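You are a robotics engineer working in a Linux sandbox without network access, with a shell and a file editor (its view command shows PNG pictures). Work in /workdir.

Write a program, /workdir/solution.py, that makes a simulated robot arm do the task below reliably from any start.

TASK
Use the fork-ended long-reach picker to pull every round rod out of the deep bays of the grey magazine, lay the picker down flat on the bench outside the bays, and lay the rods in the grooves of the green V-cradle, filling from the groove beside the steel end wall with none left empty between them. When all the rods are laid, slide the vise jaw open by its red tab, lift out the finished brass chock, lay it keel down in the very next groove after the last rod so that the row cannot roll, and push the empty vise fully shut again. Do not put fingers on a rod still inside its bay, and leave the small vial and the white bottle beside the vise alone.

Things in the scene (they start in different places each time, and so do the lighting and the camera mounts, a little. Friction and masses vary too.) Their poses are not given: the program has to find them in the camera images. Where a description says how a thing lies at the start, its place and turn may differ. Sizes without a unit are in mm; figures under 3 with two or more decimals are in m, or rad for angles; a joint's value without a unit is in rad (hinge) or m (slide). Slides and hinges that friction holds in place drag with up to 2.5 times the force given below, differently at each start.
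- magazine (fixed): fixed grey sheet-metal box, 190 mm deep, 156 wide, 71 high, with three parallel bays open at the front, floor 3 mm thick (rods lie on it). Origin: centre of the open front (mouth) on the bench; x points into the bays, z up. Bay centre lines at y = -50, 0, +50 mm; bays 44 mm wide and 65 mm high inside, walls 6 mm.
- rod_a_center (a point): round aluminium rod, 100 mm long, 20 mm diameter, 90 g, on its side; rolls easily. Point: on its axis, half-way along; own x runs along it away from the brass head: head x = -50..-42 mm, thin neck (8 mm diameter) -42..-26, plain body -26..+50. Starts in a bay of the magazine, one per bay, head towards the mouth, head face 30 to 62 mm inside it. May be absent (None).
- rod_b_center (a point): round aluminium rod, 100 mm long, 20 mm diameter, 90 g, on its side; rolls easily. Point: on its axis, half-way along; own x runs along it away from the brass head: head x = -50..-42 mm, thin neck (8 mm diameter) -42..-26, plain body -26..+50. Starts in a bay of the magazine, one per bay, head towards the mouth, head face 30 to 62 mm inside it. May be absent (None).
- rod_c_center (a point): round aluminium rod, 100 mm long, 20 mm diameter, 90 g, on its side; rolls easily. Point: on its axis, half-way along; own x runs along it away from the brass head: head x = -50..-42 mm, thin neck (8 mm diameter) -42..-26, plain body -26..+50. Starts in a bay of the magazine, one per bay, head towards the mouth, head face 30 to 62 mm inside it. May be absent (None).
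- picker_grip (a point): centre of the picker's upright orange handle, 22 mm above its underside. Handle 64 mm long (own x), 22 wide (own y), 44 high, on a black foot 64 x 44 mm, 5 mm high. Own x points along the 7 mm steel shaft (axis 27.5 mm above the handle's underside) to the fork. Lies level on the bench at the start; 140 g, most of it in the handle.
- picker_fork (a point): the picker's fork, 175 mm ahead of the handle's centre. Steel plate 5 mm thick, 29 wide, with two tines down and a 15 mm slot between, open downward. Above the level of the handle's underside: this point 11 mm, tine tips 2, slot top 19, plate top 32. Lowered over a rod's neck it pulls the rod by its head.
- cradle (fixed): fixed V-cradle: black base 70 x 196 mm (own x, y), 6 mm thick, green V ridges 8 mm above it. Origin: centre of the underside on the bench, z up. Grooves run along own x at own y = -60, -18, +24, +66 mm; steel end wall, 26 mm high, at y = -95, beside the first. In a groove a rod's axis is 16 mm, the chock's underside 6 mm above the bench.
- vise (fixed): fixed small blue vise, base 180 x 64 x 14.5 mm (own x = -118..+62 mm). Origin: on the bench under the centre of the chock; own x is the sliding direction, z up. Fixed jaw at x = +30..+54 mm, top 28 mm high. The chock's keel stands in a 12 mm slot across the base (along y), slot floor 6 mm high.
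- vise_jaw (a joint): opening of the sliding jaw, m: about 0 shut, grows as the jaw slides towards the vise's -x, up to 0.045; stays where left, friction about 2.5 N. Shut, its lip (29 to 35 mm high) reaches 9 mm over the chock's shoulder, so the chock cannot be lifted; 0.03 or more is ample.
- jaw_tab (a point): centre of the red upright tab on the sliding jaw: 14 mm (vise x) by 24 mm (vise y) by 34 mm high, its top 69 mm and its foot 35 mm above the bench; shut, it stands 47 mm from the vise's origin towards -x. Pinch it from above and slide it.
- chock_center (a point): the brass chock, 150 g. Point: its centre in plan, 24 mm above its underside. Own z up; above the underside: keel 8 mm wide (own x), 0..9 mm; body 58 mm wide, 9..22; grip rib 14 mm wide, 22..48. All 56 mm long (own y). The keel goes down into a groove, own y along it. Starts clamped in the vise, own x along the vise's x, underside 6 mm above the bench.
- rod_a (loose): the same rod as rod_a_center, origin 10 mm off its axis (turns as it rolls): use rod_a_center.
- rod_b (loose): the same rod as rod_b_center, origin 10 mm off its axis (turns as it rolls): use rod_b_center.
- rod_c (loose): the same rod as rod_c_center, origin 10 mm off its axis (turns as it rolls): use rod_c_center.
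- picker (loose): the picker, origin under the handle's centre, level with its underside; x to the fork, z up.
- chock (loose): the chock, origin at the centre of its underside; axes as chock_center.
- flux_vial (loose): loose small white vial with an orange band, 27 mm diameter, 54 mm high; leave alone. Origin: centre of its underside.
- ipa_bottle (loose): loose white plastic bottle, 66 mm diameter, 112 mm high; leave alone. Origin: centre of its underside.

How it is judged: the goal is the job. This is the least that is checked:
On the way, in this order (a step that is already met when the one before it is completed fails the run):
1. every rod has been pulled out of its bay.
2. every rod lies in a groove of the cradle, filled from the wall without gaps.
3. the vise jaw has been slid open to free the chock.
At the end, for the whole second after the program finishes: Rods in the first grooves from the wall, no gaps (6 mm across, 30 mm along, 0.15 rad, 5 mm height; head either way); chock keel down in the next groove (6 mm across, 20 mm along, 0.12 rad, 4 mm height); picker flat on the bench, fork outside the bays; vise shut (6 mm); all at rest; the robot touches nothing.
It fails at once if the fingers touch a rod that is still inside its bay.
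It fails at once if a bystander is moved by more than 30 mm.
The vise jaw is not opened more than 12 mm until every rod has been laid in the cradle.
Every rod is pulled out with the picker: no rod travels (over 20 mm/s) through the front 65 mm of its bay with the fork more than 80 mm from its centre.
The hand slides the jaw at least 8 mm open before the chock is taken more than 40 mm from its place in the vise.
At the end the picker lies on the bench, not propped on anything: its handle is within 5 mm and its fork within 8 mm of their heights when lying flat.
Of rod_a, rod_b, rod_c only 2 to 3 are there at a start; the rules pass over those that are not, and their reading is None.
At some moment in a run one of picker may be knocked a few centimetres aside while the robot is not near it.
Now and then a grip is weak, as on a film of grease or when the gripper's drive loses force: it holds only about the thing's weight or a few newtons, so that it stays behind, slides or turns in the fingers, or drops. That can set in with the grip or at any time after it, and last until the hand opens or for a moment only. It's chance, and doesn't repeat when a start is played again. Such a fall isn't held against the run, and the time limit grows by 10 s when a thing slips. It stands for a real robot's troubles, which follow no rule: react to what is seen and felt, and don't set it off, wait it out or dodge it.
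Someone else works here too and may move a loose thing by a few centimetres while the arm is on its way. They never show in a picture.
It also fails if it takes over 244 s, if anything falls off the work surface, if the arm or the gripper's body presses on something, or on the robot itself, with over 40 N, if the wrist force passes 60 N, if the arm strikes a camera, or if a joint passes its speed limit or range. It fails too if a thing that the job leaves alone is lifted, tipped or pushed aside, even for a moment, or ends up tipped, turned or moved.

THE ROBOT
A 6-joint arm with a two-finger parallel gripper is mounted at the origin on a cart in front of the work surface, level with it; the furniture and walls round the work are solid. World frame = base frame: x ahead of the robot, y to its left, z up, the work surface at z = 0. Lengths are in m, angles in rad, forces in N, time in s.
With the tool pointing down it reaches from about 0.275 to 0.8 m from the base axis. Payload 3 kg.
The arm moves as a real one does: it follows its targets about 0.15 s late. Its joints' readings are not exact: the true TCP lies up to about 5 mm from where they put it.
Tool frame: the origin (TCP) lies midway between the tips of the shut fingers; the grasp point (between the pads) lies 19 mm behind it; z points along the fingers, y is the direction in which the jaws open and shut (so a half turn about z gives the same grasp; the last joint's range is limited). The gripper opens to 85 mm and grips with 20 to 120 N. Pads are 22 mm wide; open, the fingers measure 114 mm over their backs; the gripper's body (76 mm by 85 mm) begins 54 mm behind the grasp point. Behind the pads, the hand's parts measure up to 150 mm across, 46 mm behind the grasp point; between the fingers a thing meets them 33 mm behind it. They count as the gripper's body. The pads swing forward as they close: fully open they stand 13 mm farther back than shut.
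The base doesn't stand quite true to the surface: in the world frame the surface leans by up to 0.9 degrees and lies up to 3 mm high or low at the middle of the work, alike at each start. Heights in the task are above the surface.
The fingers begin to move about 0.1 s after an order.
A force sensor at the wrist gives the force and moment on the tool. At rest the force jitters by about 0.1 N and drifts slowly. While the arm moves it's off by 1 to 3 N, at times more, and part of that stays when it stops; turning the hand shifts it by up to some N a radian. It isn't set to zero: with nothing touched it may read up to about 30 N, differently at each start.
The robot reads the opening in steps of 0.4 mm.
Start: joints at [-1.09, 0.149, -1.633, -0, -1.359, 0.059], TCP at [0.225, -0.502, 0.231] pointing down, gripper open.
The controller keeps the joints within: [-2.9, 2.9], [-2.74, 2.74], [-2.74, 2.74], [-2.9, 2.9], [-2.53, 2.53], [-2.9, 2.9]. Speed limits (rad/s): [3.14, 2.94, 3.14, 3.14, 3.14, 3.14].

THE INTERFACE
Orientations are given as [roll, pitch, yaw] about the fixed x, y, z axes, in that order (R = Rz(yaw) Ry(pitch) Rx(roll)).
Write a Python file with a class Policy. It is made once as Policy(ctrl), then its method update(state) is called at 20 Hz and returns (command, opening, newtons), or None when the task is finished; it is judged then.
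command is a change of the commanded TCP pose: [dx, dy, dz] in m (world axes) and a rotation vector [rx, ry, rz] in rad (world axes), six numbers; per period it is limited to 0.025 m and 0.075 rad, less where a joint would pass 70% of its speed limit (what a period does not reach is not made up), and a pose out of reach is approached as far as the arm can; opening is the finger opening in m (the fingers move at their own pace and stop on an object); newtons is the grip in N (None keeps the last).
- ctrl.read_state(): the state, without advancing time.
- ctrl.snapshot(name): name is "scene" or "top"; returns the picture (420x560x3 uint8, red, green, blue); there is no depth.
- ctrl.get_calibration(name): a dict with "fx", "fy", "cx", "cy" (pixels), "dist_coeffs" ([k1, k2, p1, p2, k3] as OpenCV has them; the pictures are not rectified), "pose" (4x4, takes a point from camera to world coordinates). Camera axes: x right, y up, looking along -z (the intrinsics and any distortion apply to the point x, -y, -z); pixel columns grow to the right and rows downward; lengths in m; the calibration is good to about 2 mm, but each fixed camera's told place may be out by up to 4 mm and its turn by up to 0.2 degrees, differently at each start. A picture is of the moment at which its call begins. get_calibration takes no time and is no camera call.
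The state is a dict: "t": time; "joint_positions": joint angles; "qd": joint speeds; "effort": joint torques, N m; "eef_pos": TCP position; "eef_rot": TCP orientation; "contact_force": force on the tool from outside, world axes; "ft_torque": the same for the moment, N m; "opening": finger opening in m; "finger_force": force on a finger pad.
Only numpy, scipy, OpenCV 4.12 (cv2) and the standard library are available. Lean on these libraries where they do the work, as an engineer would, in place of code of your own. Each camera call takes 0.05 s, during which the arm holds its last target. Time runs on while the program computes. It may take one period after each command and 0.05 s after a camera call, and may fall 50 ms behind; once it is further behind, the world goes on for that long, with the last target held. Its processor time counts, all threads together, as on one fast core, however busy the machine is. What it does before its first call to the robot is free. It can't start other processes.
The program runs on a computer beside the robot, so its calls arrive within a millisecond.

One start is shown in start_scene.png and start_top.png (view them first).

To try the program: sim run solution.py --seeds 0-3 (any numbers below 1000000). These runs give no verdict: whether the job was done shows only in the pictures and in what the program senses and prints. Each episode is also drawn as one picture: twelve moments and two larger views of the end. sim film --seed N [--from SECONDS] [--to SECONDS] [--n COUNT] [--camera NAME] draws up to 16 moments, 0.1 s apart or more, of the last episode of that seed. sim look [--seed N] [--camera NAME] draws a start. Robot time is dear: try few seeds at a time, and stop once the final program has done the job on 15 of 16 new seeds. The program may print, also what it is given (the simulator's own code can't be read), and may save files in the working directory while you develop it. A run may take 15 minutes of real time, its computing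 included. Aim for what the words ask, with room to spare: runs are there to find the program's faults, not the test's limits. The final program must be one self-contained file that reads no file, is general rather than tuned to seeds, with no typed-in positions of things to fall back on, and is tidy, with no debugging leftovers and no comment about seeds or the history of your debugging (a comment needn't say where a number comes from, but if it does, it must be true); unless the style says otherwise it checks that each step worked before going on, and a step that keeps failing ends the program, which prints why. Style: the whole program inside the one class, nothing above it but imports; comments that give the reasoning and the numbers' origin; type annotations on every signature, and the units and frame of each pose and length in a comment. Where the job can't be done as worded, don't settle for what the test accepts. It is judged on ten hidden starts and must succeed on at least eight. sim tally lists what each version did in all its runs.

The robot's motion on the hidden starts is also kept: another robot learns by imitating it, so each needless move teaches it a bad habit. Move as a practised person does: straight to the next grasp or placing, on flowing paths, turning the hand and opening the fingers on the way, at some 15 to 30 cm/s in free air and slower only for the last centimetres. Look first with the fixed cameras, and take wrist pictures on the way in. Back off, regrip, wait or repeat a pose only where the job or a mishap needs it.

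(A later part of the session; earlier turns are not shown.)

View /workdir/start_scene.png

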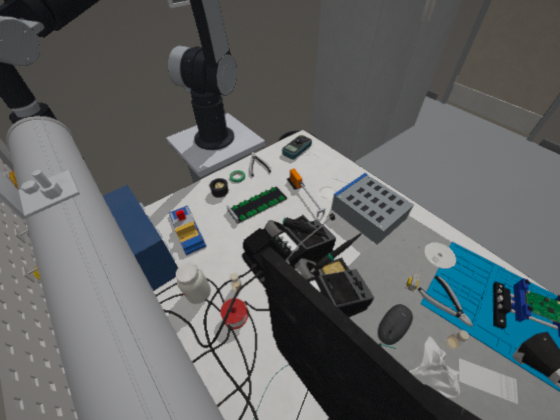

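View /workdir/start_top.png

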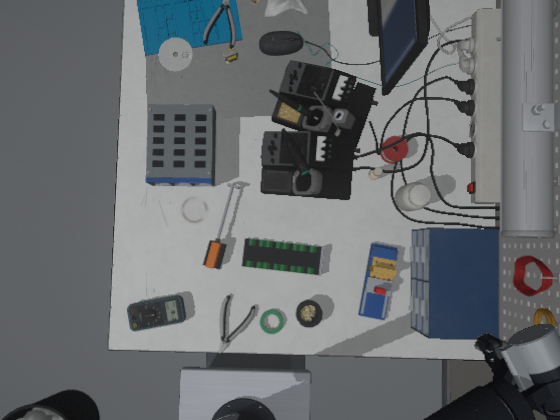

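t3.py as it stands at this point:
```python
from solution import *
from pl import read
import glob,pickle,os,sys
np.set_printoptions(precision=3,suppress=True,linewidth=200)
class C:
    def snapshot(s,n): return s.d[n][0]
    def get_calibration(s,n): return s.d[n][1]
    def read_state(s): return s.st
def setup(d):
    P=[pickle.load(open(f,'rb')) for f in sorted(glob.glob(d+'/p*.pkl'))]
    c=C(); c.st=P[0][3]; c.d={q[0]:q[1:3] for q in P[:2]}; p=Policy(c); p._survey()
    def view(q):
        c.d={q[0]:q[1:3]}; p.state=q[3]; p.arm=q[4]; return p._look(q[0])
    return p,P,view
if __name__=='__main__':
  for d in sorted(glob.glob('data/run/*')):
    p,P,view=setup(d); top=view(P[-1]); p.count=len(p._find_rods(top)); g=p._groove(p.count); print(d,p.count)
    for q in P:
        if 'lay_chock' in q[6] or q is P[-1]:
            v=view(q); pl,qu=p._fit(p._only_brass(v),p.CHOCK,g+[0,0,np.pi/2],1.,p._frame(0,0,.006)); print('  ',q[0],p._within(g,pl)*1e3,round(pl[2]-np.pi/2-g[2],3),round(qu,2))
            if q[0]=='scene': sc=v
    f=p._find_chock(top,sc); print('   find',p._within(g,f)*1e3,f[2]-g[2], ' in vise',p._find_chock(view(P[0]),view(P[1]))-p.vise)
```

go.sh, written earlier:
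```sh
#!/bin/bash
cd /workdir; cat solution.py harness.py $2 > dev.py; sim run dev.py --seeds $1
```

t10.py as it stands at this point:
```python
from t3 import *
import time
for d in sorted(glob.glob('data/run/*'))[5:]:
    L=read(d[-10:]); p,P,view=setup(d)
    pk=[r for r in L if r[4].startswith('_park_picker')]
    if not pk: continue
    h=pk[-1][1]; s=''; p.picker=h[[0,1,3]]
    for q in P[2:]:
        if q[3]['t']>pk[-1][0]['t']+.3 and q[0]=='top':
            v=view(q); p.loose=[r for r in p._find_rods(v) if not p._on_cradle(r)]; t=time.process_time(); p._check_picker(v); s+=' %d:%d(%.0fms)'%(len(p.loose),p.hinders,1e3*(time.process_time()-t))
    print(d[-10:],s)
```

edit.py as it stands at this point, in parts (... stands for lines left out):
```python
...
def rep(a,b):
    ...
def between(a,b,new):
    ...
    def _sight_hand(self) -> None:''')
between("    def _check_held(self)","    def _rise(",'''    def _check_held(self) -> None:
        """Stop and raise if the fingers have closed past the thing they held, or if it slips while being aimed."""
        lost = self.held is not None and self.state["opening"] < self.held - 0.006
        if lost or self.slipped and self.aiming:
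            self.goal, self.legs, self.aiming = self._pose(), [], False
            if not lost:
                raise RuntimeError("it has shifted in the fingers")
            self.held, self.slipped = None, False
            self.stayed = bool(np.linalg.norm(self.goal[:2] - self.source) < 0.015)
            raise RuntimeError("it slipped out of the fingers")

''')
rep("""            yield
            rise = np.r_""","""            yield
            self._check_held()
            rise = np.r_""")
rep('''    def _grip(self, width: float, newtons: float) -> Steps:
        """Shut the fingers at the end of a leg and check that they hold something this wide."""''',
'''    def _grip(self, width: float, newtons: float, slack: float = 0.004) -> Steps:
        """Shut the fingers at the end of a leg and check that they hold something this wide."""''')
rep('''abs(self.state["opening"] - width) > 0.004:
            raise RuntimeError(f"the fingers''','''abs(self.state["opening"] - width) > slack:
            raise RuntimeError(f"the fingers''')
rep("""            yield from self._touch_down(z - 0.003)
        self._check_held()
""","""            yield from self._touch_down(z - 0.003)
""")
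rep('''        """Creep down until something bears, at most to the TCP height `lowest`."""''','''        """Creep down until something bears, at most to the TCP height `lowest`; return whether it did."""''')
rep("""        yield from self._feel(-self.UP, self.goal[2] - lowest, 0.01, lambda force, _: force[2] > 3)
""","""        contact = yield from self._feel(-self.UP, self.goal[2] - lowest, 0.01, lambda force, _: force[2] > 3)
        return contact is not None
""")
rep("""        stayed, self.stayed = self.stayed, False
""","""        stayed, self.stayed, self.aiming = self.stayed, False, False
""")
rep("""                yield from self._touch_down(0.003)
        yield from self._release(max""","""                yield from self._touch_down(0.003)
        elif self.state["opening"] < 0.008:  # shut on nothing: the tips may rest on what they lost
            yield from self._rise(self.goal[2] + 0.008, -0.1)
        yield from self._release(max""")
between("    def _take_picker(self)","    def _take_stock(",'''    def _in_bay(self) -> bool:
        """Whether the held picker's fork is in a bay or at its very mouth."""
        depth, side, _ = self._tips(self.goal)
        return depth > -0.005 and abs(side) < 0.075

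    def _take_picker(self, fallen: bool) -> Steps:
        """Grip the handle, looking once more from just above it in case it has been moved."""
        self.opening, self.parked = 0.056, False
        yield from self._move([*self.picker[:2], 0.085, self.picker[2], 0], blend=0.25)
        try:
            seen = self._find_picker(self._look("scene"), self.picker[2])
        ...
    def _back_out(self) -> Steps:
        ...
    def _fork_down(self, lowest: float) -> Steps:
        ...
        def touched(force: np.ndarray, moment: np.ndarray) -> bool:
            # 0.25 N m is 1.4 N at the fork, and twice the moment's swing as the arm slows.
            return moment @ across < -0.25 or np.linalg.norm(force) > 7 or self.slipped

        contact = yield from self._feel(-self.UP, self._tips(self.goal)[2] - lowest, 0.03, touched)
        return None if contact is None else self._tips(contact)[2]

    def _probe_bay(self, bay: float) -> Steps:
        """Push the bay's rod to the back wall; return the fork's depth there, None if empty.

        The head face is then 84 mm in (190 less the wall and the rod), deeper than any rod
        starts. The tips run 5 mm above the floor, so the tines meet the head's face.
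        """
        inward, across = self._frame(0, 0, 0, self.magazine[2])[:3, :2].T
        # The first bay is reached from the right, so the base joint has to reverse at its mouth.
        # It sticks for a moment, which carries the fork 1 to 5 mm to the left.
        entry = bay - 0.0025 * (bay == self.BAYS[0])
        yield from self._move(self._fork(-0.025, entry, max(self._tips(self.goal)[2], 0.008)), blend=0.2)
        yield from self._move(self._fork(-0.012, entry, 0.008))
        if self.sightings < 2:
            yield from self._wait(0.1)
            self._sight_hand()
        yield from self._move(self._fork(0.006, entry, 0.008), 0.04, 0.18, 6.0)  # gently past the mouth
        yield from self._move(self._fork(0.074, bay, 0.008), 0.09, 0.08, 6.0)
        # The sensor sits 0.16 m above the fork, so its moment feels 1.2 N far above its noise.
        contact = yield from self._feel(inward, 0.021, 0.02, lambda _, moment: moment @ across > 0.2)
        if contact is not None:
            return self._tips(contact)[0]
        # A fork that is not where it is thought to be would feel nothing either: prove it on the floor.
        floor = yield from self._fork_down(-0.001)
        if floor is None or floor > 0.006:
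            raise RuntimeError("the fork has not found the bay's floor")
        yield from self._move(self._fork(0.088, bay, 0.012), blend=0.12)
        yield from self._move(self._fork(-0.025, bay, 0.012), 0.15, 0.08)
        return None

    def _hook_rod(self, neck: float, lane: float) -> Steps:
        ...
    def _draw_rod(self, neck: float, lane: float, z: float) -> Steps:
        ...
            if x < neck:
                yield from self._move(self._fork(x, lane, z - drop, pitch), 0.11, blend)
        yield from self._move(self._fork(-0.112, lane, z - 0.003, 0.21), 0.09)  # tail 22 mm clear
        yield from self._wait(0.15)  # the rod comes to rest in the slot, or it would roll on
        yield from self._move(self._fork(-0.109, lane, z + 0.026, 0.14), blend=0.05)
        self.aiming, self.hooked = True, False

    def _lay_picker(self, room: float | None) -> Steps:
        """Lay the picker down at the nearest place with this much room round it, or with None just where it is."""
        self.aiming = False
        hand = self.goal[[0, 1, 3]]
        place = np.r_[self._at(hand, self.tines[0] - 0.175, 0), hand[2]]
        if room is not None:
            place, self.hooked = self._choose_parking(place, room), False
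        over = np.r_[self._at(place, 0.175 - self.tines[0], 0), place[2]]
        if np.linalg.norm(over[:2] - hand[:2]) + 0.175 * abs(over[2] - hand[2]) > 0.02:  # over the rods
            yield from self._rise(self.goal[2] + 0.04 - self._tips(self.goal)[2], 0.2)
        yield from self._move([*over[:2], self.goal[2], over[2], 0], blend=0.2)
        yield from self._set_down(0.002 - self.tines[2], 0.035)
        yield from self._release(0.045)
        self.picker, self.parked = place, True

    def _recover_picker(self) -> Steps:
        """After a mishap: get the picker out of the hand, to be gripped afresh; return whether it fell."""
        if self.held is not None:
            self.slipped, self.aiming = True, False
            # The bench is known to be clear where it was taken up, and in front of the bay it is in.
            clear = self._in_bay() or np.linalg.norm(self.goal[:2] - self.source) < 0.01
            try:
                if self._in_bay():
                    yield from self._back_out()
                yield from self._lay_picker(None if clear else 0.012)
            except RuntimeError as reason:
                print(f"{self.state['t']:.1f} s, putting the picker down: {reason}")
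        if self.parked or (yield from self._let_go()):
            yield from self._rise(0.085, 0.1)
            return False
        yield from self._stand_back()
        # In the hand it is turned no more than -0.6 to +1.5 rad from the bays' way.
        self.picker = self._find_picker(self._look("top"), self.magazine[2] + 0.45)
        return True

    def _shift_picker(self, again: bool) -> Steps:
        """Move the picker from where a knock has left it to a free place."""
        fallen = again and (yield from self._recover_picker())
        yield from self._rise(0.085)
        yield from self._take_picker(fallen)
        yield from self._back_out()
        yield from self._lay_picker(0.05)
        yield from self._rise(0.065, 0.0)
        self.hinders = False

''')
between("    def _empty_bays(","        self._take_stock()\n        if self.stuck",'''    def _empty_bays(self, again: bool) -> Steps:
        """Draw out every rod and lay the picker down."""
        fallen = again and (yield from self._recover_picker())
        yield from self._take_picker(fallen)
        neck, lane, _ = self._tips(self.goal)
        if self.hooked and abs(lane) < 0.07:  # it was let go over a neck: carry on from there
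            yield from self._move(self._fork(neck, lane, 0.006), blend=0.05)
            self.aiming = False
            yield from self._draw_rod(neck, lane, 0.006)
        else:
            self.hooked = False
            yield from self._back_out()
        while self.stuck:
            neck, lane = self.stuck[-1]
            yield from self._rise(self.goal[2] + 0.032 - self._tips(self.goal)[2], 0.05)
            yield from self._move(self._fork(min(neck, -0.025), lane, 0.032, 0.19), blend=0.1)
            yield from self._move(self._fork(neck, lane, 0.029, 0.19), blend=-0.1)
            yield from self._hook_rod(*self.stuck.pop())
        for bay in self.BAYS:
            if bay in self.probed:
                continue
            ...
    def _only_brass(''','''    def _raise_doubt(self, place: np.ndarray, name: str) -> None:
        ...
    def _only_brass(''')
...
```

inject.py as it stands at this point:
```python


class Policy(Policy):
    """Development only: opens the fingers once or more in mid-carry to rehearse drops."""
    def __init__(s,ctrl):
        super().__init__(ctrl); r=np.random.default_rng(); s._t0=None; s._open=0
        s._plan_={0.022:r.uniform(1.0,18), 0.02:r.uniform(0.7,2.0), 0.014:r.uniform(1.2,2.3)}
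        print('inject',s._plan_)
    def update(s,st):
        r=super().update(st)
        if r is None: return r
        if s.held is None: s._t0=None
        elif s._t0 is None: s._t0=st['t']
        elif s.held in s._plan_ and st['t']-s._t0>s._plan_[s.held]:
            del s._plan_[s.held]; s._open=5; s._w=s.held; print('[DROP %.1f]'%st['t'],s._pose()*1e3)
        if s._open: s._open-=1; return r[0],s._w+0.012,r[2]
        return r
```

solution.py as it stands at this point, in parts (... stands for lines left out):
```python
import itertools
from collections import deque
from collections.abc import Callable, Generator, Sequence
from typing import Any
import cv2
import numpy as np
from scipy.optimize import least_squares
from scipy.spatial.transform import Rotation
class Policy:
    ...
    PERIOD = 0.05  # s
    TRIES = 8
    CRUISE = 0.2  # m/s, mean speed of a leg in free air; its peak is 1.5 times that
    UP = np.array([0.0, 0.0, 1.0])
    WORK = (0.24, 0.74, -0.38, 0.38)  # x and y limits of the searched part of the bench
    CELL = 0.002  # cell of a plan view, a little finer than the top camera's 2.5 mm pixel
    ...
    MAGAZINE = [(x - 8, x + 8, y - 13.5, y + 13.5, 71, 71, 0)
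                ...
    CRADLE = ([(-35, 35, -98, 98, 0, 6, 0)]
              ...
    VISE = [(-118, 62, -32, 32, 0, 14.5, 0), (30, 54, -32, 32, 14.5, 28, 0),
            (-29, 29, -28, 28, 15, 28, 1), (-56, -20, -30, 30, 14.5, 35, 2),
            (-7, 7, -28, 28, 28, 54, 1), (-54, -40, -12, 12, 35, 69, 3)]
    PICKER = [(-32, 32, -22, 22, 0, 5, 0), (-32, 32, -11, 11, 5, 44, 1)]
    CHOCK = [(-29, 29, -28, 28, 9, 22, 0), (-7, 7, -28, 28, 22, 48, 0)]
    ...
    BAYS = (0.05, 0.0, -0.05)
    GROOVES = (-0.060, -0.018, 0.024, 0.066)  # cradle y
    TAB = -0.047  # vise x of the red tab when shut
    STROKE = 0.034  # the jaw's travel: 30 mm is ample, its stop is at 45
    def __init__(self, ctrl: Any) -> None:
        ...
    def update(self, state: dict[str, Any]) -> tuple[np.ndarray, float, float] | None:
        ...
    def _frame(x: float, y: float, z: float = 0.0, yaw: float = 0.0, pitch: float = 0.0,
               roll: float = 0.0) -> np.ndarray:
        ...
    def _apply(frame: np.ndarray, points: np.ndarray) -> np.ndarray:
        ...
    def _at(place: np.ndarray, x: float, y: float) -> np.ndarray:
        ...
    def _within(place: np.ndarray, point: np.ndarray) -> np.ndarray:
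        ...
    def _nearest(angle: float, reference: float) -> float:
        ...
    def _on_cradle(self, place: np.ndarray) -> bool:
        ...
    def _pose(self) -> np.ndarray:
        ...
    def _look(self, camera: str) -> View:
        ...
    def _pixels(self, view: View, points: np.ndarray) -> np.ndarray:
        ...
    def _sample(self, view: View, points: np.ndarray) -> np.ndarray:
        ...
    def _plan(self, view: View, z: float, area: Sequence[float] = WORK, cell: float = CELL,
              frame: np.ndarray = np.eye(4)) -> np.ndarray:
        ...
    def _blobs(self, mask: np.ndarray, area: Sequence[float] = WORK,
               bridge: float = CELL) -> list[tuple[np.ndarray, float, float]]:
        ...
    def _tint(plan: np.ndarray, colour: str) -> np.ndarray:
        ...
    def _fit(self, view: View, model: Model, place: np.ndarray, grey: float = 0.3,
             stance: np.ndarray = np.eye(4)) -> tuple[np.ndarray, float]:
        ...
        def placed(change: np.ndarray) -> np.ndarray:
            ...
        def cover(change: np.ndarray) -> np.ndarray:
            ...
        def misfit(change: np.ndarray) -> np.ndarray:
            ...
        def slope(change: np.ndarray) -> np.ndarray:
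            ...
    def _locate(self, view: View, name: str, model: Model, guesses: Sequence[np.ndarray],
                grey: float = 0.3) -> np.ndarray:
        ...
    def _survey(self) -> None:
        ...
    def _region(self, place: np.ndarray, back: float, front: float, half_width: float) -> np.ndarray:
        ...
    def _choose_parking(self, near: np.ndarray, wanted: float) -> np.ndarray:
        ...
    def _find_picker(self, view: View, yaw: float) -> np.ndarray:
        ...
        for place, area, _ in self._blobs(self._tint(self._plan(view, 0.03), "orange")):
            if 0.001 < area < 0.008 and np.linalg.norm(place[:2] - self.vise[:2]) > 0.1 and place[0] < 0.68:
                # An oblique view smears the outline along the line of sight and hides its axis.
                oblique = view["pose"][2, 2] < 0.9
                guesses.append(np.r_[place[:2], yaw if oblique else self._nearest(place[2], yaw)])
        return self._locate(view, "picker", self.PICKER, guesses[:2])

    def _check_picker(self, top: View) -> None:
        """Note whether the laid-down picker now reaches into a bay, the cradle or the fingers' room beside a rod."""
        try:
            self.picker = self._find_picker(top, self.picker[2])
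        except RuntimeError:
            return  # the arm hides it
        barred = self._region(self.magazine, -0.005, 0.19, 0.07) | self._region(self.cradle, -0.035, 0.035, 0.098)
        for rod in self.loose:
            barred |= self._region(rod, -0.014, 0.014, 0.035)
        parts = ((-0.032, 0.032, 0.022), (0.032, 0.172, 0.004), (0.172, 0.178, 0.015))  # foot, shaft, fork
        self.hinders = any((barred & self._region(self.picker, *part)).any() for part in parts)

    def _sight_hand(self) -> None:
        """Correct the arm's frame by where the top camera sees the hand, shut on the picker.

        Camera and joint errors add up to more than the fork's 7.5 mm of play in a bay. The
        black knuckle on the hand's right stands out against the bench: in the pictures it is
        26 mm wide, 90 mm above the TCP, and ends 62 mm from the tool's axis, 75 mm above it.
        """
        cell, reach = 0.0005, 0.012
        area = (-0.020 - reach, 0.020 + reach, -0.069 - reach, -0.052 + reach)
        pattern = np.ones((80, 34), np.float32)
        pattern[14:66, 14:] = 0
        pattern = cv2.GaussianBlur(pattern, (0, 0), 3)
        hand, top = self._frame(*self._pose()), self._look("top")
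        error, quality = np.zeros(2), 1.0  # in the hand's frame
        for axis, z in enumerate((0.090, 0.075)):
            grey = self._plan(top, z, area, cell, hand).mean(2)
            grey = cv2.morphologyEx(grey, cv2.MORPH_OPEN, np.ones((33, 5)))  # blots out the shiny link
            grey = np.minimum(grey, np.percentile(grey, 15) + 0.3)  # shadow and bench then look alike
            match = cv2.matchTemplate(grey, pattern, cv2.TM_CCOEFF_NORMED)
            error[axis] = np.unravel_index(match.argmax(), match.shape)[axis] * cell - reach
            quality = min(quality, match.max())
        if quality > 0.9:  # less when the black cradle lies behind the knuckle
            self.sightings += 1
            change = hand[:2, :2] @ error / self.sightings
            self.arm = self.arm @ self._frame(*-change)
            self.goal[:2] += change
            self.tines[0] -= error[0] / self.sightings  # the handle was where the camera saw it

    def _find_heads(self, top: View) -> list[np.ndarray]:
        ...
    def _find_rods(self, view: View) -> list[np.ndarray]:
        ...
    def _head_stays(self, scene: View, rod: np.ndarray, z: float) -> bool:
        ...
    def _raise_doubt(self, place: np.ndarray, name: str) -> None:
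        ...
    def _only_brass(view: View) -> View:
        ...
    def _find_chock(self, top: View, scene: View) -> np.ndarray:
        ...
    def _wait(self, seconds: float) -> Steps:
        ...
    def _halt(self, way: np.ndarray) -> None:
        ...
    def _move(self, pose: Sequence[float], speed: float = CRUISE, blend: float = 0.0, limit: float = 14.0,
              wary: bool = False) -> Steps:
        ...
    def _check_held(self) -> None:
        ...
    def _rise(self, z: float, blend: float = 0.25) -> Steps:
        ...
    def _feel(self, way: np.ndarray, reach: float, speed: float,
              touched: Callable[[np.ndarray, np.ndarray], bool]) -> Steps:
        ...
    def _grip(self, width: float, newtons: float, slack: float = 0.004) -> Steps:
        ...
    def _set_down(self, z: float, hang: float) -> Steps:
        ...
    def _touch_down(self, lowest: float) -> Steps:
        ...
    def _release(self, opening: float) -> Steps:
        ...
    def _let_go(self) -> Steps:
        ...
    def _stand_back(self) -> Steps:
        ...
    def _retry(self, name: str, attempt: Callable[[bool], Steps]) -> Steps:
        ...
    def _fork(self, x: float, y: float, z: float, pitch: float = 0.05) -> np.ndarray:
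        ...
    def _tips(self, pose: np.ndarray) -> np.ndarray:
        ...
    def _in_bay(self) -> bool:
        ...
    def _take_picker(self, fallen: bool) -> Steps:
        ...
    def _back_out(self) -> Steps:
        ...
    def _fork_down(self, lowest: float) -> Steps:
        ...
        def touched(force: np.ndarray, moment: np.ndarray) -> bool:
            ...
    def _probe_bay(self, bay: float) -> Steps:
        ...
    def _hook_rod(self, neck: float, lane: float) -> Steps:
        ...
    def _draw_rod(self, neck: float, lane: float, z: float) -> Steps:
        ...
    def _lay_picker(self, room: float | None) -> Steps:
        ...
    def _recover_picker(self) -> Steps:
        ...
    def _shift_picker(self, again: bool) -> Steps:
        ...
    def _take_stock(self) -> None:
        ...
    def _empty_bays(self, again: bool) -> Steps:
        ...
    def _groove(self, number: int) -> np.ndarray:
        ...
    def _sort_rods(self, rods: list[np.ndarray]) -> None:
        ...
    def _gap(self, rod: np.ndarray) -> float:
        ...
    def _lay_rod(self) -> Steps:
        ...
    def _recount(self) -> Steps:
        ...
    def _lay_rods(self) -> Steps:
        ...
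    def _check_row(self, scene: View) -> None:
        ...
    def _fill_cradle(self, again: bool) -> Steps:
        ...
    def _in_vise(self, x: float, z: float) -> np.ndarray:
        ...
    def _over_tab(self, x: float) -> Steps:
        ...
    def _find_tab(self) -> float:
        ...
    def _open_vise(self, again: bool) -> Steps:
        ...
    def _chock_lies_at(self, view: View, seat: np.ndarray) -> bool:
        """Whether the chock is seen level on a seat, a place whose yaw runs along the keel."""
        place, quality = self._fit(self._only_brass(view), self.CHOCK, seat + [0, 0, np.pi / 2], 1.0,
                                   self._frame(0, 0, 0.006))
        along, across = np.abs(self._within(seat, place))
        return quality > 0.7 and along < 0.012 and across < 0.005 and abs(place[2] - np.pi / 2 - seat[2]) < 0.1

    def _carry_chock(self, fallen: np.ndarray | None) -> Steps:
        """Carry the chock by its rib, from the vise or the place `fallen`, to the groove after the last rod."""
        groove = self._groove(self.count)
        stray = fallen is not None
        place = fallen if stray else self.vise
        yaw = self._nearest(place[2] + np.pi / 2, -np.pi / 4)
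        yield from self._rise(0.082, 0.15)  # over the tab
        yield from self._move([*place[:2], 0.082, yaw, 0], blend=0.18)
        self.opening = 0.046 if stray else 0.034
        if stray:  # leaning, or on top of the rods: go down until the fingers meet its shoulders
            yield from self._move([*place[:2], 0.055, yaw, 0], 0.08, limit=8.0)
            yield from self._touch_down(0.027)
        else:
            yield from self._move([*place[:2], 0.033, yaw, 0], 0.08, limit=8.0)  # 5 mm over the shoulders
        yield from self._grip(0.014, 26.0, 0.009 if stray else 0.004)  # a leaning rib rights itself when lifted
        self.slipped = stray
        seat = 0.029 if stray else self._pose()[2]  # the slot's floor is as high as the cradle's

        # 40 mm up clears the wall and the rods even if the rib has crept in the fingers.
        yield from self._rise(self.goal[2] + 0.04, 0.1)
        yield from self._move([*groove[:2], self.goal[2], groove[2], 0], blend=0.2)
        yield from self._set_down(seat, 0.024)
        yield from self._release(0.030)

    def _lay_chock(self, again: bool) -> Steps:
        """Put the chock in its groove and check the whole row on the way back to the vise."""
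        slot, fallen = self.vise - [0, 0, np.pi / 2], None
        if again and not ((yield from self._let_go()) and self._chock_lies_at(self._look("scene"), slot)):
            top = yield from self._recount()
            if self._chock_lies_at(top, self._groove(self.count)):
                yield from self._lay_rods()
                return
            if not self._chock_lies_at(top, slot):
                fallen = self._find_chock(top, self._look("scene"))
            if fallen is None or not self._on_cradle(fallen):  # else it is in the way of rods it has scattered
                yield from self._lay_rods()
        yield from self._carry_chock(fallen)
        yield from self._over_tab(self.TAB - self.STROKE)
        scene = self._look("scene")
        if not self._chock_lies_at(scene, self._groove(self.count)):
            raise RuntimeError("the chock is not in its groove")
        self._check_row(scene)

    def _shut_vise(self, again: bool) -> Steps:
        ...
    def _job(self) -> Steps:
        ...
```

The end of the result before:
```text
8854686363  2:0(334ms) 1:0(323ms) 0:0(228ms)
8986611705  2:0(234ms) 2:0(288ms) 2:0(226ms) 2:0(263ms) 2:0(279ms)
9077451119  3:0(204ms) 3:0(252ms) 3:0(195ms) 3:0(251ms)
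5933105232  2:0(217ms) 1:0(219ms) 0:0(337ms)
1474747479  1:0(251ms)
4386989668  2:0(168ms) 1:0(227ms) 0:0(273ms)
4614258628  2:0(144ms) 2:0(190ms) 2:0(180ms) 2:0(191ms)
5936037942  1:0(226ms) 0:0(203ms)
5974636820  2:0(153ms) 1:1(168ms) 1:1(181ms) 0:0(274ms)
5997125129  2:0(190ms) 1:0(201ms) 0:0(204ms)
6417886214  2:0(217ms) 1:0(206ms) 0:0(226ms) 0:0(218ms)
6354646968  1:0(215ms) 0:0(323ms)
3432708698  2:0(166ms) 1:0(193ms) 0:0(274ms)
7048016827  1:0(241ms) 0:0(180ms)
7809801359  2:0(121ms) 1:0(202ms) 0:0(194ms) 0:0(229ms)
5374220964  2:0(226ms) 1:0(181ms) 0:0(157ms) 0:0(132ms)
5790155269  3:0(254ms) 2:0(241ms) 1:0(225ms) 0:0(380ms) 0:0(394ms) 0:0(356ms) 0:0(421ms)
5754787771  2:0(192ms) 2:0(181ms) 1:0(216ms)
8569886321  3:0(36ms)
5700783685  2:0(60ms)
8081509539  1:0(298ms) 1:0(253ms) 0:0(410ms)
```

```bash
cd /workdir && cat > t11.py <<'E'
from t3 import *
import time
for d in sorted(glob.glob('data/run/*'))[5:]:
    L=read(d[-10:]); p,P,view=setup(d)
    pk=[r for r in L if r[4].startswith('_park_picker')]
    if not pk: continue
    h=pk[-1][1]; p.picker=h[[0,1,3]]
    for q in P[2:]:
        if q[3]['t']>pk[-1][0]['t']+.3 and q[0]=='top':
            v=view(q); 
            try: f=p._find_picker(v,h[3])
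            except RuntimeError: continue
            t=time.process_time()
            B=[b for b in p._blobs(p._tint(p._plan(v,.04),'orange')) if np.linalg.norm(b[0][:2]-f[:2])<.02]; t1=time.process_time()
            b=B[0][0]; b[2]=p._nearest(b[2],h[3]); g,qq=p._fit(v,p.PICKER,b); t2=time.process_time()
            print(d[-10:],(b-f)*1e3,(g-f)*1e3,'%.0f %.0f ms'%((t1-t)*1e3,(t2-t1)*1e3)); break
E
python3 t11.py
```

```text
8854686363 [-0.424 -0.523 15.886] [-0.414 -0.502 15.873] 69 96 ms
8986611705 [ 0.801 -2.965  4.33 ] [-0.1    0.091 -5.202] 62 92 ms
9077451119 [ 0.115 -0.289 -8.073] [0.064 0.142 2.573] 49 83 ms
5933105232 [ 0.172 -1.114 -0.827] [-0.068 -0.018  4.689] 50 121 ms
1474747479 [ 0.31  -0.505  4.096] [ 0.063  0.04  -4.236] 49 189 ms
4386989668 [ 1.018 -3.175 -6.142] [-0.174  0.065 -0.451] 49 95 ms
4614258628 [-0.522 -1.173  6.66 ] [ 0.117 -0.01   7.293] 58 109 ms
5936037942 [ 0.614 -3.206 14.802] [-0.013 -0.055  4.91 ] 61 118 ms
5974636820 [ 0.49  -2.294 -0.271] [-0.056 -0.039 -4.169] 48 121 ms
5997125129 [ 0.666 -3.336 -5.93 ] [ 0.002 -0.039 -3.939] 48 143 ms
6417886214 [ 0.264 -0.577 -6.457] [-0.193  0.036 -4.963] 48 59 ms
6354646968 [ -0.311  -0.427 -10.652] [0.071 0.143 3.072] 38 71 ms
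3432708698 [ 0.543 -3.584  4.298] [0.022 0.056 0.673] 50 130 ms
7048016827 [-0.734 -1.367 -4.207] [-0.047  0.043 -0.341] 59 96 ms
7809801359 [ 0.474 -2.86  -1.23 ] [ 0.029  0.002 -1.499] 35 74 ms
5374220964 [ 0.542 -2.863 -3.228] [-0.038  0.133 -3.366] 36 84 ms
5790155269 [ 0.551 -0.05  -7.337] [ 0.428 -0.022 -7.639] 38 72 ms
5754787771 [-0.516 -0.906 -6.47 ] [ 0.047 -0.033  3.629] 49 131 ms
8081509539 [-0.042 -1.881  9.325] [-0.235 -0.033 -4.44 ] 83 108 ms
```

```bash
cd /workdir && cat > ed.py <<'E'
s=open('solution.py').read()
def rep(a,b):
    global s
    assert s.count(a)==1,(s.count(a),a)
    s=s.replace(a,b)
def between(a,b,new):
    global s
    i,j=s.index(a),s.index(b); assert i<j
    s=s[:i]+new+s[j:]
def save(): open('solution.py','w').write(s)
E
cat > edit.py <<'E'
from ed import *
between("    def _check_picker(","    def _sight_hand(",'''    def _check_picker(self, top: View) -> None:
        """Note whether the laid-down picker now reaches into a bay, the cradle or the fingers' room beside a rod."""
        x, y, yaw = self.picker
        area = (x - 0.13, x + 0.13, y - 0.13, y + 0.13)
        # The handle's top, 64 x 22 mm, gives the place to about 3 mm without the time a fit takes.
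        handles = [place for place, size, length in self._blobs(self._tint(self._plan(top, 0.04, area), "orange"), area)
                   if 0.001 < size < 0.0028 and abs(length - 0.064) < 0.012]
        if not handles:
            return  # the arm hides it
        self.picker = np.r_[handles[-1][:2], self._nearest(handles[-1][2], yaw)]  # the chock is the larger
        barred = self._region(self.magazine, -0.005, 0.19, 0.07) | self._region(self.cradle, -0.035, 0.035, 0.098)
        for rod in self.loose:
            barred |= self._region(rod, -0.014, 0.014, 0.035)
        parts = ((-0.032, 0.032, 0.022), (0.032, 0.172, 0.004), (0.172, 0.178, 0.015))  # foot, shaft, fork
        self.hinders = any((barred & self._region(self.picker, *part)).any() for part in parts)
        if self.hinders:
            self.picker = self._fit(top, self.PICKER, self.picker)[0]

''')
save()
E
python3 edit.py; sed -i "s/s+=' %d:%d(%.0fms)'%(len(p.loose),p.hinders,1e3\*(time.process_time()-t))/s+=' %d:%d(%.0fms,%.0f)'%(len(p.loose),p.hinders,1e3*(time.process_time()-t),1e3*np.linalg.norm(p.picker[:2]-h[:2]))/" t10.py; python3 t10.py
cat > t12.py <<'E'
from t3 import *
for d in sorted(glob.glob('data/run/*'))[5:]:
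    p,P,view=setup(d)
    if P[-1][0]=='top' and 'job' in P[-1][6]:
        print([(round(s*1e6),round(l*1e3),(pl[:2]*1e3).round().tolist()) for pl,s,l in p._blobs(p._tint(p._plan(view(P[-1]),.04),'orange')) if s>5e-4])
E
python3 t12.py
```

```text
8854686363  2:0(24ms,68) 1:0(13ms,68) 0:0(23ms,67)
8986611705  2:0(23ms,38) 2:0(12ms,38) 2:0(13ms,38) 2:0(13ms,38) 2:0(15ms,38)
9077451119  3:0(12ms,60) 3:0(13ms,59) 3:0(21ms,60) 3:0(12ms,59)
5933105232  2:0(22ms,7) 1:0(13ms,7) 0:1(107ms,145)
1474747479  1:0(20ms,3)
4386989668  2:0(15ms,30) 1:0(23ms,30) 0:0(23ms,30)
4614258628  2:0(22ms,34) 2:0(13ms,34) 2:0(14ms,34) 2:0(13ms,34)
5936037942  1:0(11ms,41) 0:0(11ms,41)
5974636820  2:0(13ms,3) 1:1(119ms,49) 1:1(145ms,49) 0:0(13ms,50)
5997125129  2:0(13ms,38) 1:0(13ms,38) 0:0(11ms,38)
6417886214  2:0(14ms,59) 1:0(13ms,59) 0:0(25ms,59) 0:0(14ms,59)
6354646968  1:0(12ms,3) 0:0(13ms,71)
3432708698  2:0(21ms,30) 1:0(13ms,30) 0:0(13ms,30)
7048016827  1:0(12ms,35) 0:0(13ms,35)
7809801359  2:0(12ms,4) 1:0(12ms,4) 0:0(11ms,47) 0:0(11ms,47)
5374220964  2:0(11ms,9) 1:0(3ms,9) 0:0(12ms,9) 0:0(10ms,9)
5790155269  3:0(12ms,73) 2:0(11ms,74) 1:0(11ms,73) 0:0(11ms,74) 0:0(3ms,74) 0:0(3ms,74) 0:0(11ms,74)
5754787771  2:0(11ms,53) 2:0(11ms,53) 1:0(11ms,53)
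8569886321  3:0(11ms,0)
5700783685  2:0(12ms,0)
8081509539  1:0(12ms,76) 1:0(11ms,76) 0:0(11ms,76)
[(3416, 63, [695.0, -346.0]), (1792, 64, [474.0, 91.0])]
[(2688, 56, [478.0, 3.0]), (2576, 65, [695.0, -349.0]), (1860, 64, [366.0, 90.0]), (724, 47, [723.0, -337.0])]
[(3200, 59, [418.0, -34.0]), (2448, 65, [684.0, -351.0]), (2080, 64, [408.0, 272.0]), (708, 47, [713.0, -340.0])]
[(2604, 67, [688.0, -350.0]), (2100, 65, [437.0, 275.0]), (796, 48, [717.0, -340.0])]
[(2700, 56, [479.0, 4.0]), (2568, 65, [695.0, -349.0]), (1936, 64, [404.0, 179.0]), (720, 47, [723.0, -337.0])]
[(2408, 64, [692.0, -352.0]), (2040, 64, [416.0, 286.0]), (692, 45, [721.0, -341.0])]
[(2440, 64, [690.0, -349.0]), (2420, 58, [453.0, -33.0]), (1836, 63, [467.0, 200.0]), (792, 49, [718.0, -337.0])]
[(3220, 58, [419.0, -34.0]), (2440, 65, [684.0, -351.0]), (2064, 63, [406.0, 282.0]), (704, 47, [713.0, -340.0])]
[(2488, 65, [689.0, -348.0]), (1836, 63, [435.0, 143.0]), (764, 47, [717.0, -337.0])]
[(3068, 57, [432.0, 25.0]), (2336, 63, [692.0, -351.0]), (1984, 64, [438.0, 217.0]), (744, 46, [720.0, -339.0])]
[(2496, 65, [688.0, -352.0]), (2032, 65, [397.0, 255.0]), (764, 48, [716.0, -342.0])]
[(2988, 57, [476.0, -38.0]), (2460, 66, [693.0, -347.0]), (1864, 63, [390.0, 197.0]), (808, 49, [721.0, -336.0])]
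```

```bash
cd /workdir && cat > edit.py <<'E'
from ed import *
rep('''                   if 0.001 < size < 0.0028 and abs(length - 0.064) < 0.012]
''','''                   if 0.0012 < size < 0.0028 and abs(length - 0.064) < 0.008
                   and (np.abs(self._within(self.cradle, place)) > (0.03, 0.09)).any()]  # else it is the chock
''')
rep("self.picker = np.r_[handles[-1][:2], self._nearest(handles[-1][2], yaw)]  # the chock is the larger","self.picker = np.r_[handles[0][:2], self._nearest(handles[0][2], yaw)]")
save()
E
python3 edit.py; python3 t10.py | grep ':1('
cat > inject.py <<'E'


class Policy(Policy):
    """Development only: loosens the fingers in chosen phases to rehearse mishaps."""
    def __init__(s,ctrl):
        super().__init__(ctrl); r=np.random.default_rng(); s._t0=None; s._open=0
        ph=[('_probe_bay',1.2,2.4),('_empty_bays',0,.55),('_hook_rod',0,.8),('_draw_rod',0,.9),('_draw_rod',.9,2.0),('_probe_bay',0.1,1.0)]
        k=r.choice(len(ph),2,replace=False)
        s._todo=[(ph[i][0],r.uniform(*ph[i][1:]),int(r.choice([1,1,5]))) for i in k]+[[('_lay_rod',r.uniform(.6,1.8),5),('_carry_chock',r.uniform(1.2,2.3),5)][r.integers(2)]]
        print('inject',s._todo); s._ph=None
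    def update(s,st):
        r=super().update(st)
        if r is None: return r
        g=s.job; n=[]
        while g is not None and g.gi_frame is not None: n.append(g.gi_code.co_name); g=g.gi_yieldfrom
        n=[x for x in n if x in('_probe_bay','_empty_bays','_hook_rod','_draw_rod','_lay_rod','_carry_chock','_take_picker','_back_out','_lay_picker','_recover_picker')]
        ph=n[-1] if n and s.held and not s.slipped else None
        if ph!=s._ph: s._ph,s._t0=ph,st['t']
        for j in s._todo:
            if j[0]==ph and st['t']-s._t0>j[1]:
                s._todo.remove(j); s._open=j[2]; s._w=s.held; print('[DROP %.1f]'%st['t'],j,s._pose()*1e3); break
        if s._open: s._open-=1; return r[0],s._w+0.012,r[2]
        return r
E
./go.sh 14-21 inject.py
```

```text
5974636820  2:0(14ms,3) 1:1(229ms,49) 1:1(157ms,49) 0:0(14ms,50)
seed 14: ran (95.63 s, 0.28 s of it while the program computed)
  peaks (forces smoothed over 0.04 s; joint_speed as a share of its limit): {'wrist_N': 22.15, 'joint_speed': 0.31}; upsets: ['picker knocked at 48.3 s']
  printed:
    /workdir/data/run/1799224014728754098
    inject [('_hook_rod', 0.7436394632066102, 5), ('_empty_bays', 0.3654049756653287, 1), ('_lay_rod', 0.6123424513027306, 5)]
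    sight [-2.5  4. ]; sight [0.2 0.8]; tips [84.7 50.   8.5]; [DROP 8.0] ('_empty_bays', 0.3654049756653287, 1) [572.9 157.   38.6   6.8  50.6]
    8.1 s, emptying the bays: it has shifted in the fingers
    [slip 8.1 w22 ff 0/61] 8.2 s, putting the picker down: it slipped out of the fingers
    -; sight [-0.   0.2]; 16.7 s, emptying the bays: it has shifted in the fingers
    [slip 16.7 w22 ff 31/60] -; sight [-0.  -0.1]; tips [85.1 50.   8.7]; [DROP 24.9] ('_hook_rod', 0.7436394632066102, 5) [596.5 158.   30.6   5.7  45.2]
    tips [104.4  50.2   8.6]; [slip 25.1 w22 ff 0/59] 27.2 s, emptying the bays: it has shifted in the fingers
    tips [-93.9 110.3  16.7]; sight [-0.   0.1]; tips [79.8  0.3  8.5]; -; tips [ 79.9 -50.2   8.6]; -; [DROP 50.2] ('_lay_rod', 0.6123424513027306, 5) [590.7  55.   58.   12.5  -7.7]
    [slip 50.4 w20 ff 0/24] 50.7 s, laying the rods: it slipped out of the fingers
    sight [0.1 0.1]; -; [slip 64.7 w20 ff 24/24] feel [ 431.7 -119.9    9.7] [ 19.4 122. ]; [slip 71.3 w20 ff 11/24] feel [435.1 -77.8  11.8] [ 30.2 162.8]; chock [-2.6  0.9] 0.008 q0.88; feel [ 397.  -250.8   45.6] [-38.1  -0.6]; tab -45.1; Done: 3 rods and the chock are in the cradle, and the vise is shut.
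    T 92.3
    chock [-3.9 -0.6] -0.006 q0.91; rod [  0.1 -17.6] 0.01; rod [  0.1 -60.4] -0.00; rod [-0.4 25.3] 0.02; 
seed 15: ran (98.15 s, 0.25 s of it while the program computed)
  peaks (forces smoothed over 0.04 s; joint_speed as a share of its limit): {'wrist_N': 18.94, 'joint_speed': 0.33}; upsets: ['picker knocked at 56.9 s']
  printed:
    /workdir/data/run/1799224015720630068
    inject [('_probe_bay', 2.090276102400901, 5), ('_draw_rod', 1.5525283043908549, 1), ('_lay_rod', 1.657432873253823, 5)]
    sight [-1.5  2.8]; sight [0.1 0.7]; [DROP 7.3] ('_probe_bay', 2.090276102400901, 5) [ 552.9  268.7   25.9 -145.7   50.8]
    7.5 s, emptying the bays: it has shifted in the fingers
    [slip 7.5 w22 ff 0/61] tips [-28.3  50.7  19.4]; sight [0.  0.2]; tips [84.6 49.9  8.5]; -; [DROP 17.1] ('_draw_rod', 1.5525283043908549, 1) [ 396.1  288.9   48.3 -141.6  207.9]
    [slip 17.2 w22 ff 0/61] 17.4 s, emptying the bays: it slipped out of the fingers
    -; sight [0.3 0.1]; -; tips [95.1 -0.4  3.3]; -; tips [ 95.1 -50.4   3.2]; 36.6 s, emptying the bays: not every rod has come out
    sight [-0.1 -0.4]; tips [81.9 -0.   8.7]; -; tips [ 82.1 -50.1   8.9]; -; [DROP 56.8] ('_lay_rod', 1.657432873253823, 5) [442.6 -52.9  64.1  29.8  -2.2]
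    [slip 57.0 w20 ff 0/24] 57.4 s, laying the rods: it slipped out of the fingers
    feel [421.4 -91.   11.1] [  4.3 200.8]; [slip 65.8 w20 ff 24/24] feel [ 427.2 -140.7    9.6] [ 12.9 151.5]; chock [0.2 0.2] -0.016 q0.95; feel [ 367.9 -289.4   45.5] [-37.6  -0.4]; tab -47.0; Done: 3 rods and the chock are in the cradle, and the vise is shut.
    T 94.5
    chock [-0.4 -0.5] -0.008 q0.91; rod [ -1.  -17.7] 0.01; rod [  0.4 -61.3] -0.01; rod [-0.7 24.2] 0.02; 
seed 16: ran (80.44 s, 0.29 s of it while the program computed)
  peaks (forces smoothed over 0.04 s; joint_speed as a share of its limit): {'wrist_N': 19.87, 'joint_speed': 0.3}; upsets: ['picker was moved 20 mm at 2.8 s']
  printed:
    /workdir/data/run/1799224015144000863
    inject [('_hook_rod', 0.7782418771275172, 1), ('_empty_bays', 0.4635624951158736, 1), ('_lay_rod', 1.5591013647104588, 5)]
    sight [-2.4 -2.7]; sight [0.  0.2]; tips [83.9 49.9  8.7]; [DROP 8.2] ('_empty_bays', 0.4635624951158736, 1) [541.3 208.5  45.1 -87.5  49.8]
    [slip 8.3 w22 ff 0/61] 8.4 s, emptying the bays: it slipped out of the fingers
    -; sight [-0.2  0. ]; tips [83.2 -0.1  8.9]; [DROP 23.1] ('_hook_rod', 0.7782418771275172, 1) [559.  158.6  28.9 -86.5  45.1]
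    tips [102.1  -0.1   7.6]; [slip 23.3 w22 ff 0/60] 25.3 s, emptying the bays: it has shifted in the fingers
    tips [-104.   -59.8   17.4]; sight [-0.  -0.2]; tips [ 87.2 -50.1   8.7]; -; [DROP 43.2] ('_lay_rod', 1.5591013647104588, 5) [506.  -99.7  62.3  59.5   1.4]
    [slip 43.3 w20 ff 0/24] 43.7 s, laying the rods: it slipped out of the fingers
    [slip 63.2 w14 ff 16/28] 63.3 s, laying the chock: it slipped out of the fingers
    chock [-0.3 -0.8] 0.002 q0.62; chock [ 0.3 -0.6] 0.023 q0.37; chock [-0.9  1.6] -0.003 q0.93; chock [0.3 0.7] -0.011 q0.94; feel [ 405.7 -239.5   45.5] [-37.2  -0.4]; tab -45.8; Done: 3 rods and the chock are in the cradle, and the vise is shut.
    T 76.9
    chock [-0.7 -0.7] 0.006 q0.94; rod [ -0.  -18.1] 0.01; rod [ 0.5 25.1] 0.00; rod [ -0.6 -59.2] 0.01; 
seed 17: ran (66.93 s, 0.23 s of it while the program computed)
  peaks (forces smoothed over 0.04 s; joint_speed as a share of its limit): {'wrist_N': 35.73, 'joint_speed': 0.48}; upsets: ['picker knocked at 30.4 s']
  printed:
    /workdir/data/run/1799224014823218592
    inject [('_probe_bay', 0.565065597384397, 5), ('_hook_rod', 0.7452146971349332, 1), ('_lay_rod', 1.2228285395123484, 5)]
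    sight [-4.6  1.1]; [DROP 5.8] ('_probe_bay', 0.565065597384397, 5) [483.4 161.8  34.2 -66.5  40.7]
    sight [0.3 0.2]; 5.9 s, emptying the bays: it has shifted in the fingers
    [slip 5.9 w22 ff 0/61] tips [-43.9  46.8  26.5]; sight [-0.  -0.2]; -; tips [96.  50.   1.5]; tips [80.6 -0.2  8.5]; tips [100.9   0.3  15.3]; tips [ 80.7 -50.2   8.6]; [DROP 23.4] ('_hook_rod', 0.7452146971349332, 1) [597.8  49.5  30.9 -85.3  44.9]
    tips [100.1 -50.2   8.5]; [slip 23.6 w22 ff 0/60] tips [-88.7 101.6  17.7]; [DROP 32.9] ('_lay_rod', 1.2228285395123484, 5) [476.1  -0.7  64.  -43.1  -0.8]
    [slip 33.1 w20 ff 0/24] 33.4 s, laying the rods: it slipped out of the fingers
    -; [slip 42.0 w20 ff 21/21] feel [ 444.5 -121.8   12.5] [ 18.6 115.9]; chock [0.3 2.1] 0.022 q0.96; feel [ 389.6 -239.5   43.8] [-37.5  -1.3]; tab -46.4; Done: 2 rods and the chock are in the cradle, and the vise is shut.
    T 63.4
    chock [0.2 0.7] -0.005 q0.92; rod [ -0.7 -17.7] 0.02; rod [  1.9 -60.5] -0.01; 
seed 18: ran (80.6 s, 0.15 s of it while the program computed)
  peaks (forces smoothed over 0.04 s; joint_speed as a share of its limit): {'wrist_N': 17.66, 'joint_speed': 0.35}; upsets: ['picker was moved 35 mm at 2.4 s', 'picker knocked at 39.9 s']
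  printed:
    /workdir/data/run/1799224278653366756
    inject [('_probe_bay', 0.13979790402576497, 1), ('_hook_rod', 0.46902756486340247, 5), ('_lay_rod', 1.6945987034778272, 5)]
    sight [2.1 2.4]; [DROP 5.4] ('_probe_bay', 0.13979790402576497, 1) [440.   70.   14.4 188.   -0.2]
    5.5 s, emptying the bays: it has shifted in the fingers
    [slip 5.5 w22 ff 0/61] tips [-30.2 -50.4   7. ]; sight [0.2 0.3]; tips [87.9 49.8  8.5]; [DROP 12.3] ('_hook_rod', 0.46902756486340247, 5) [ 584.8  213.9   37.4 -136.2   49.4]
    tips [107.5  50.8  16.4]; [slip 12.4 w22 ff 0/61] 14.6 s, emptying the bays: it has shifted in the fingers
    tips [-99.2  97.1  24.8]; sight [-0.3  0.4]; 19.2 s, emptying the bays: it has shifted in the fingers
    [slip 19.2 w22 ff 44/61] -; sight [-0.1  0.3]; tips [82.1  0.   8.8]; -; tips [ 82.2 -50.1   8.9]; -; [slip 39.3 w20 ff 9/24] feel [ 468.8 -152.9   18.8] [ 19.6 138.6]; [DROP 46.0] ('_lay_rod', 1.6945987034778272, 5) [478.5 -67.   64.  -25.9  -2.4]
    [slip 46.2 w20 ff 0/26] 46.5 s, laying the rods: it slipped out of the fingers
    feel [ 464.4 -117.5   14.1] [ 12.7 173.5]; [slip 54.6 w20 ff 25/25] -; chock [1.3 0.2] -0.029 q0.95; feel [ 403.  -288.5   43.7] [-36.1  -1.4]; tab -44.2; Done: 3 rods and the chock are in the cradle, and the vise is shut.
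    T 77.0
    chock [ 0.8 -0.5] -0.026 q0.92; rod [ -0.3 -18.5] -0.00; rod [ 0.7 24.3] 0.02; rod [  0.2 -59.5] 0.01; 
seed 19: stopped at 63.49 s: the force at the wrist passed 60 N (63.49 s, 0.22 s of it while the program computed)
  peaks (forces smoothed over 0.04 s; joint_speed as a share of its limit): {'wrist_N': 62.84, 'joint_speed': 0.3}; upsets: ['picker knocked at 18.8 s']
  printed:
    /workdir/data/run/1799224362351061098
    inject [('_draw_rod', 1.4951860689778802, 5), ('_probe_bay', 2.262634368456277, 1), ('_lay_rod', 0.6148397256903355, 5)]
    sight [2.3 4. ]; sight [-0.1  0.8]; [DROP 7.2] ('_probe_bay', 2.262634368456277, 1) [ 517.5  258.1   25.7 -141.1   49.9]
    7.4 s, emptying the bays: it has shifted in the fingers
    [slip 7.4 w22 ff 0/61] tips [-28.2  50.6  19.7]; sight [0.2 0.1]; tips [83.  50.   8.7]; -; [DROP 16.8] ('_draw_rod', 1.4951860689778802, 5) [ 360.2  279.3   47.5 -138.7  202.7]
    [slip 16.9 w22 ff 0/61] 17.3 s, emptying the bays: it slipped out of the fingers
    -; sight [0. 0.]; 26.1 s, emptying the bays: the way is blocked
    [slip 26.1 w22 ff 59/61] tips [-41.4  -3.7   2.2]; sight [0. 0.]; tips [85.  -0.1  8.6]; -; tips [ 85.2 -50.1   8.8]; -; [slip 49.5 w20 ff 7/24] feel [ 450.4 -182.8   12.4] [  7.5 108.1]; [DROP 57.1] ('_lay_rod', 0.6148397256903355, 5) [ 530.8  192.3   57.5 -228.1   -4.9]
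    [slip 57.3 w20 ff 0/24] 57.6 s, laying the rods: it slipped out of the fingers
    sight [-0.1 -0.2]; 63.5 s, moving the picker: the way is blocked
    [slip 63.5 w22 ff 71/61] 
seed 20: ran (50.2 s, 0.25 s of it while the program computed)
  peaks (forces smoothed over 0.04 s; joint_speed as a share of its limit): {'wrist_N': 55.38, 'joint_speed': 0.29}; upsets: ['picker was moved 26 mm at 2.5 s']
  printed:
    /workdir/data/run/1799224393873986899
    inject [('_draw_rod', 1.3264902080984275, 1), ('_probe_bay', 0.9093388853876864, 1), ('_lay_rod', 1.0042661749919943, 5)]
    sight [-2.8 -4.1]; sight [0.5 0.2]; [DROP 6.1] ('_probe_bay', 0.9093388853876864, 1) [429.7 165.2  26.6 -49.   50.6]
    6.2 s, emptying the bays: it has shifted in the fingers
    [slip 6.2 w22 ff 0/61] tips [-33.7   2.1  20.2]; sight [0.  0.2]; tips [85.1 49.9  8.7]; -; [DROP 16.6] ('_draw_rod', 1.3264902080984275, 1) [388.8 167.5  46.  -55.2 190.1]
    [slip 16.7 w22 ff 0/61] 16.8 s, emptying the bays: it slipped out of the fingers
    -; sight [0.  0.1]; 24.4 s, emptying the bays: the way is blocked
    [slip 24.4 w22 ff 59/61] tips [-81.5  58.2   2.8]; sight [0. 0.]; 28.6 s, emptying the bays: the way is blocked
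    [slip 28.6 w22 ff 59/61] tips [-83.3  60.8   2.3]; sight [0. 0.]; 33.1 s, emptying the bays: the way is blocked
    [slip 33.1 w22 ff 59/61] tips [-85.6  64.5   1.9]; sight [0. 0.]; 37.9 s, emptying the bays: the way is blocked
    [slip 37.9 w22 ff 59/61] tips [-80.5  62.2   4.9]; sight [0. 0.]; 42.1 s, emptying the bays: the way is blocked
    [slip 42.1 w22 ff 59/61] tips [-81.1  66.    1.9]; sight [0.  0.1]; 46.5 s, emptying the bays: the way is blocked
    tips [-85.2  71.1  -8.9]; Stopped: emptying the bays failed 8 times
seed 21: ran (77.96 s, 0.21 s of it while the program computed)
  peaks (forces smoothed over 0.04 s; joint_speed as a share of its limit): {'wrist_N': 41.15, 'joint_speed': 0.29}; upsets: ['picker knocked at 51.2 s']
  printed:
    /workdir/data/run/1799224489447117602
    inject [('_probe_bay', 1.8606274809073997, 1), ('_draw_rod', 1.1130258762588916, 5), ('_carry_chock', 2.203094667979359, 5)]
    sight [1.7 5.1]; sight [0.6 0.7]; [DROP 7.2] ('_probe_bay', 1.8606274809073997, 1) [ 550.8  252.6   26.2 -137.8   49.6]
    7.3 s, emptying the bays: it has shifted in the fingers
    [slip 7.3 w22 ff 0/61] tips [-28.1  51.4  18.7]; sight [0.  0.3]; -; tips [95.6 49.9  2.1]; tips [81.  -0.1  8.7]; -; [DROP 20.4] ('_draw_rod', 1.1130258762588916, 5) [ 453.5  213.    43.  -136.3  173. ]
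    [slip 20.6 w22 ff 0/61] 21.1 s, emptying the bays: it slipped out of the fingers
    -; sight [ 0.  -0.3]; tips [ 83.2 -50.1   8.9]; -; 37.8 s, emptying the bays: not every rod has come out
    sight [-0.1  0.2]; 40.3 s, emptying the bays: it has shifted in the fingers
    [slip 40.3 w22 ff 21/61] -; sight [-0.   0.1]; -; [DROP 68.6] ('_carry_chock', 2.203094667979359, 5) [486.4 -37.2  62.7  57.8 -10.5]
    [slip 68.7 w14 ff 0/28] feel [485.4 -36.7  42.3] [ 47.4 253.8]; chock [-3.5  1.7] 0.023 q0.96; feel [ 432.5 -299.4   45.5] [-37.4  -0.4]; tab -46.8; Done: 2 rods and the chock are in the cradle, and the vise is shut.
    T 74.5
    chock [-3.6 -0.3] 0.001 q0.85; rod [ -1.1 -17.2] 0.01; rod [ -0.3 -61.3] -0.03; 
seed 14 drawn, picture: /workdir/pics/film_68_14.png
seed 15 drawn, picture: /workdir/pics/film_68_15.png
seed 16 drawn, picture: /workdir/pics/film_68_16.png
seed 17 drawn, picture: /workdir/pics/film_68_17.png
seed 18 drawn, picture: /workdir/pics/film_68_18.png
seed 19 drawn, picture: /workdir/pics/film_68_19.png
seed 20 drawn, picture: /workdir/pics/film_68_20.png
seed 21 drawn, picture: /workdir/pics/film_68_21.png
8 run
```

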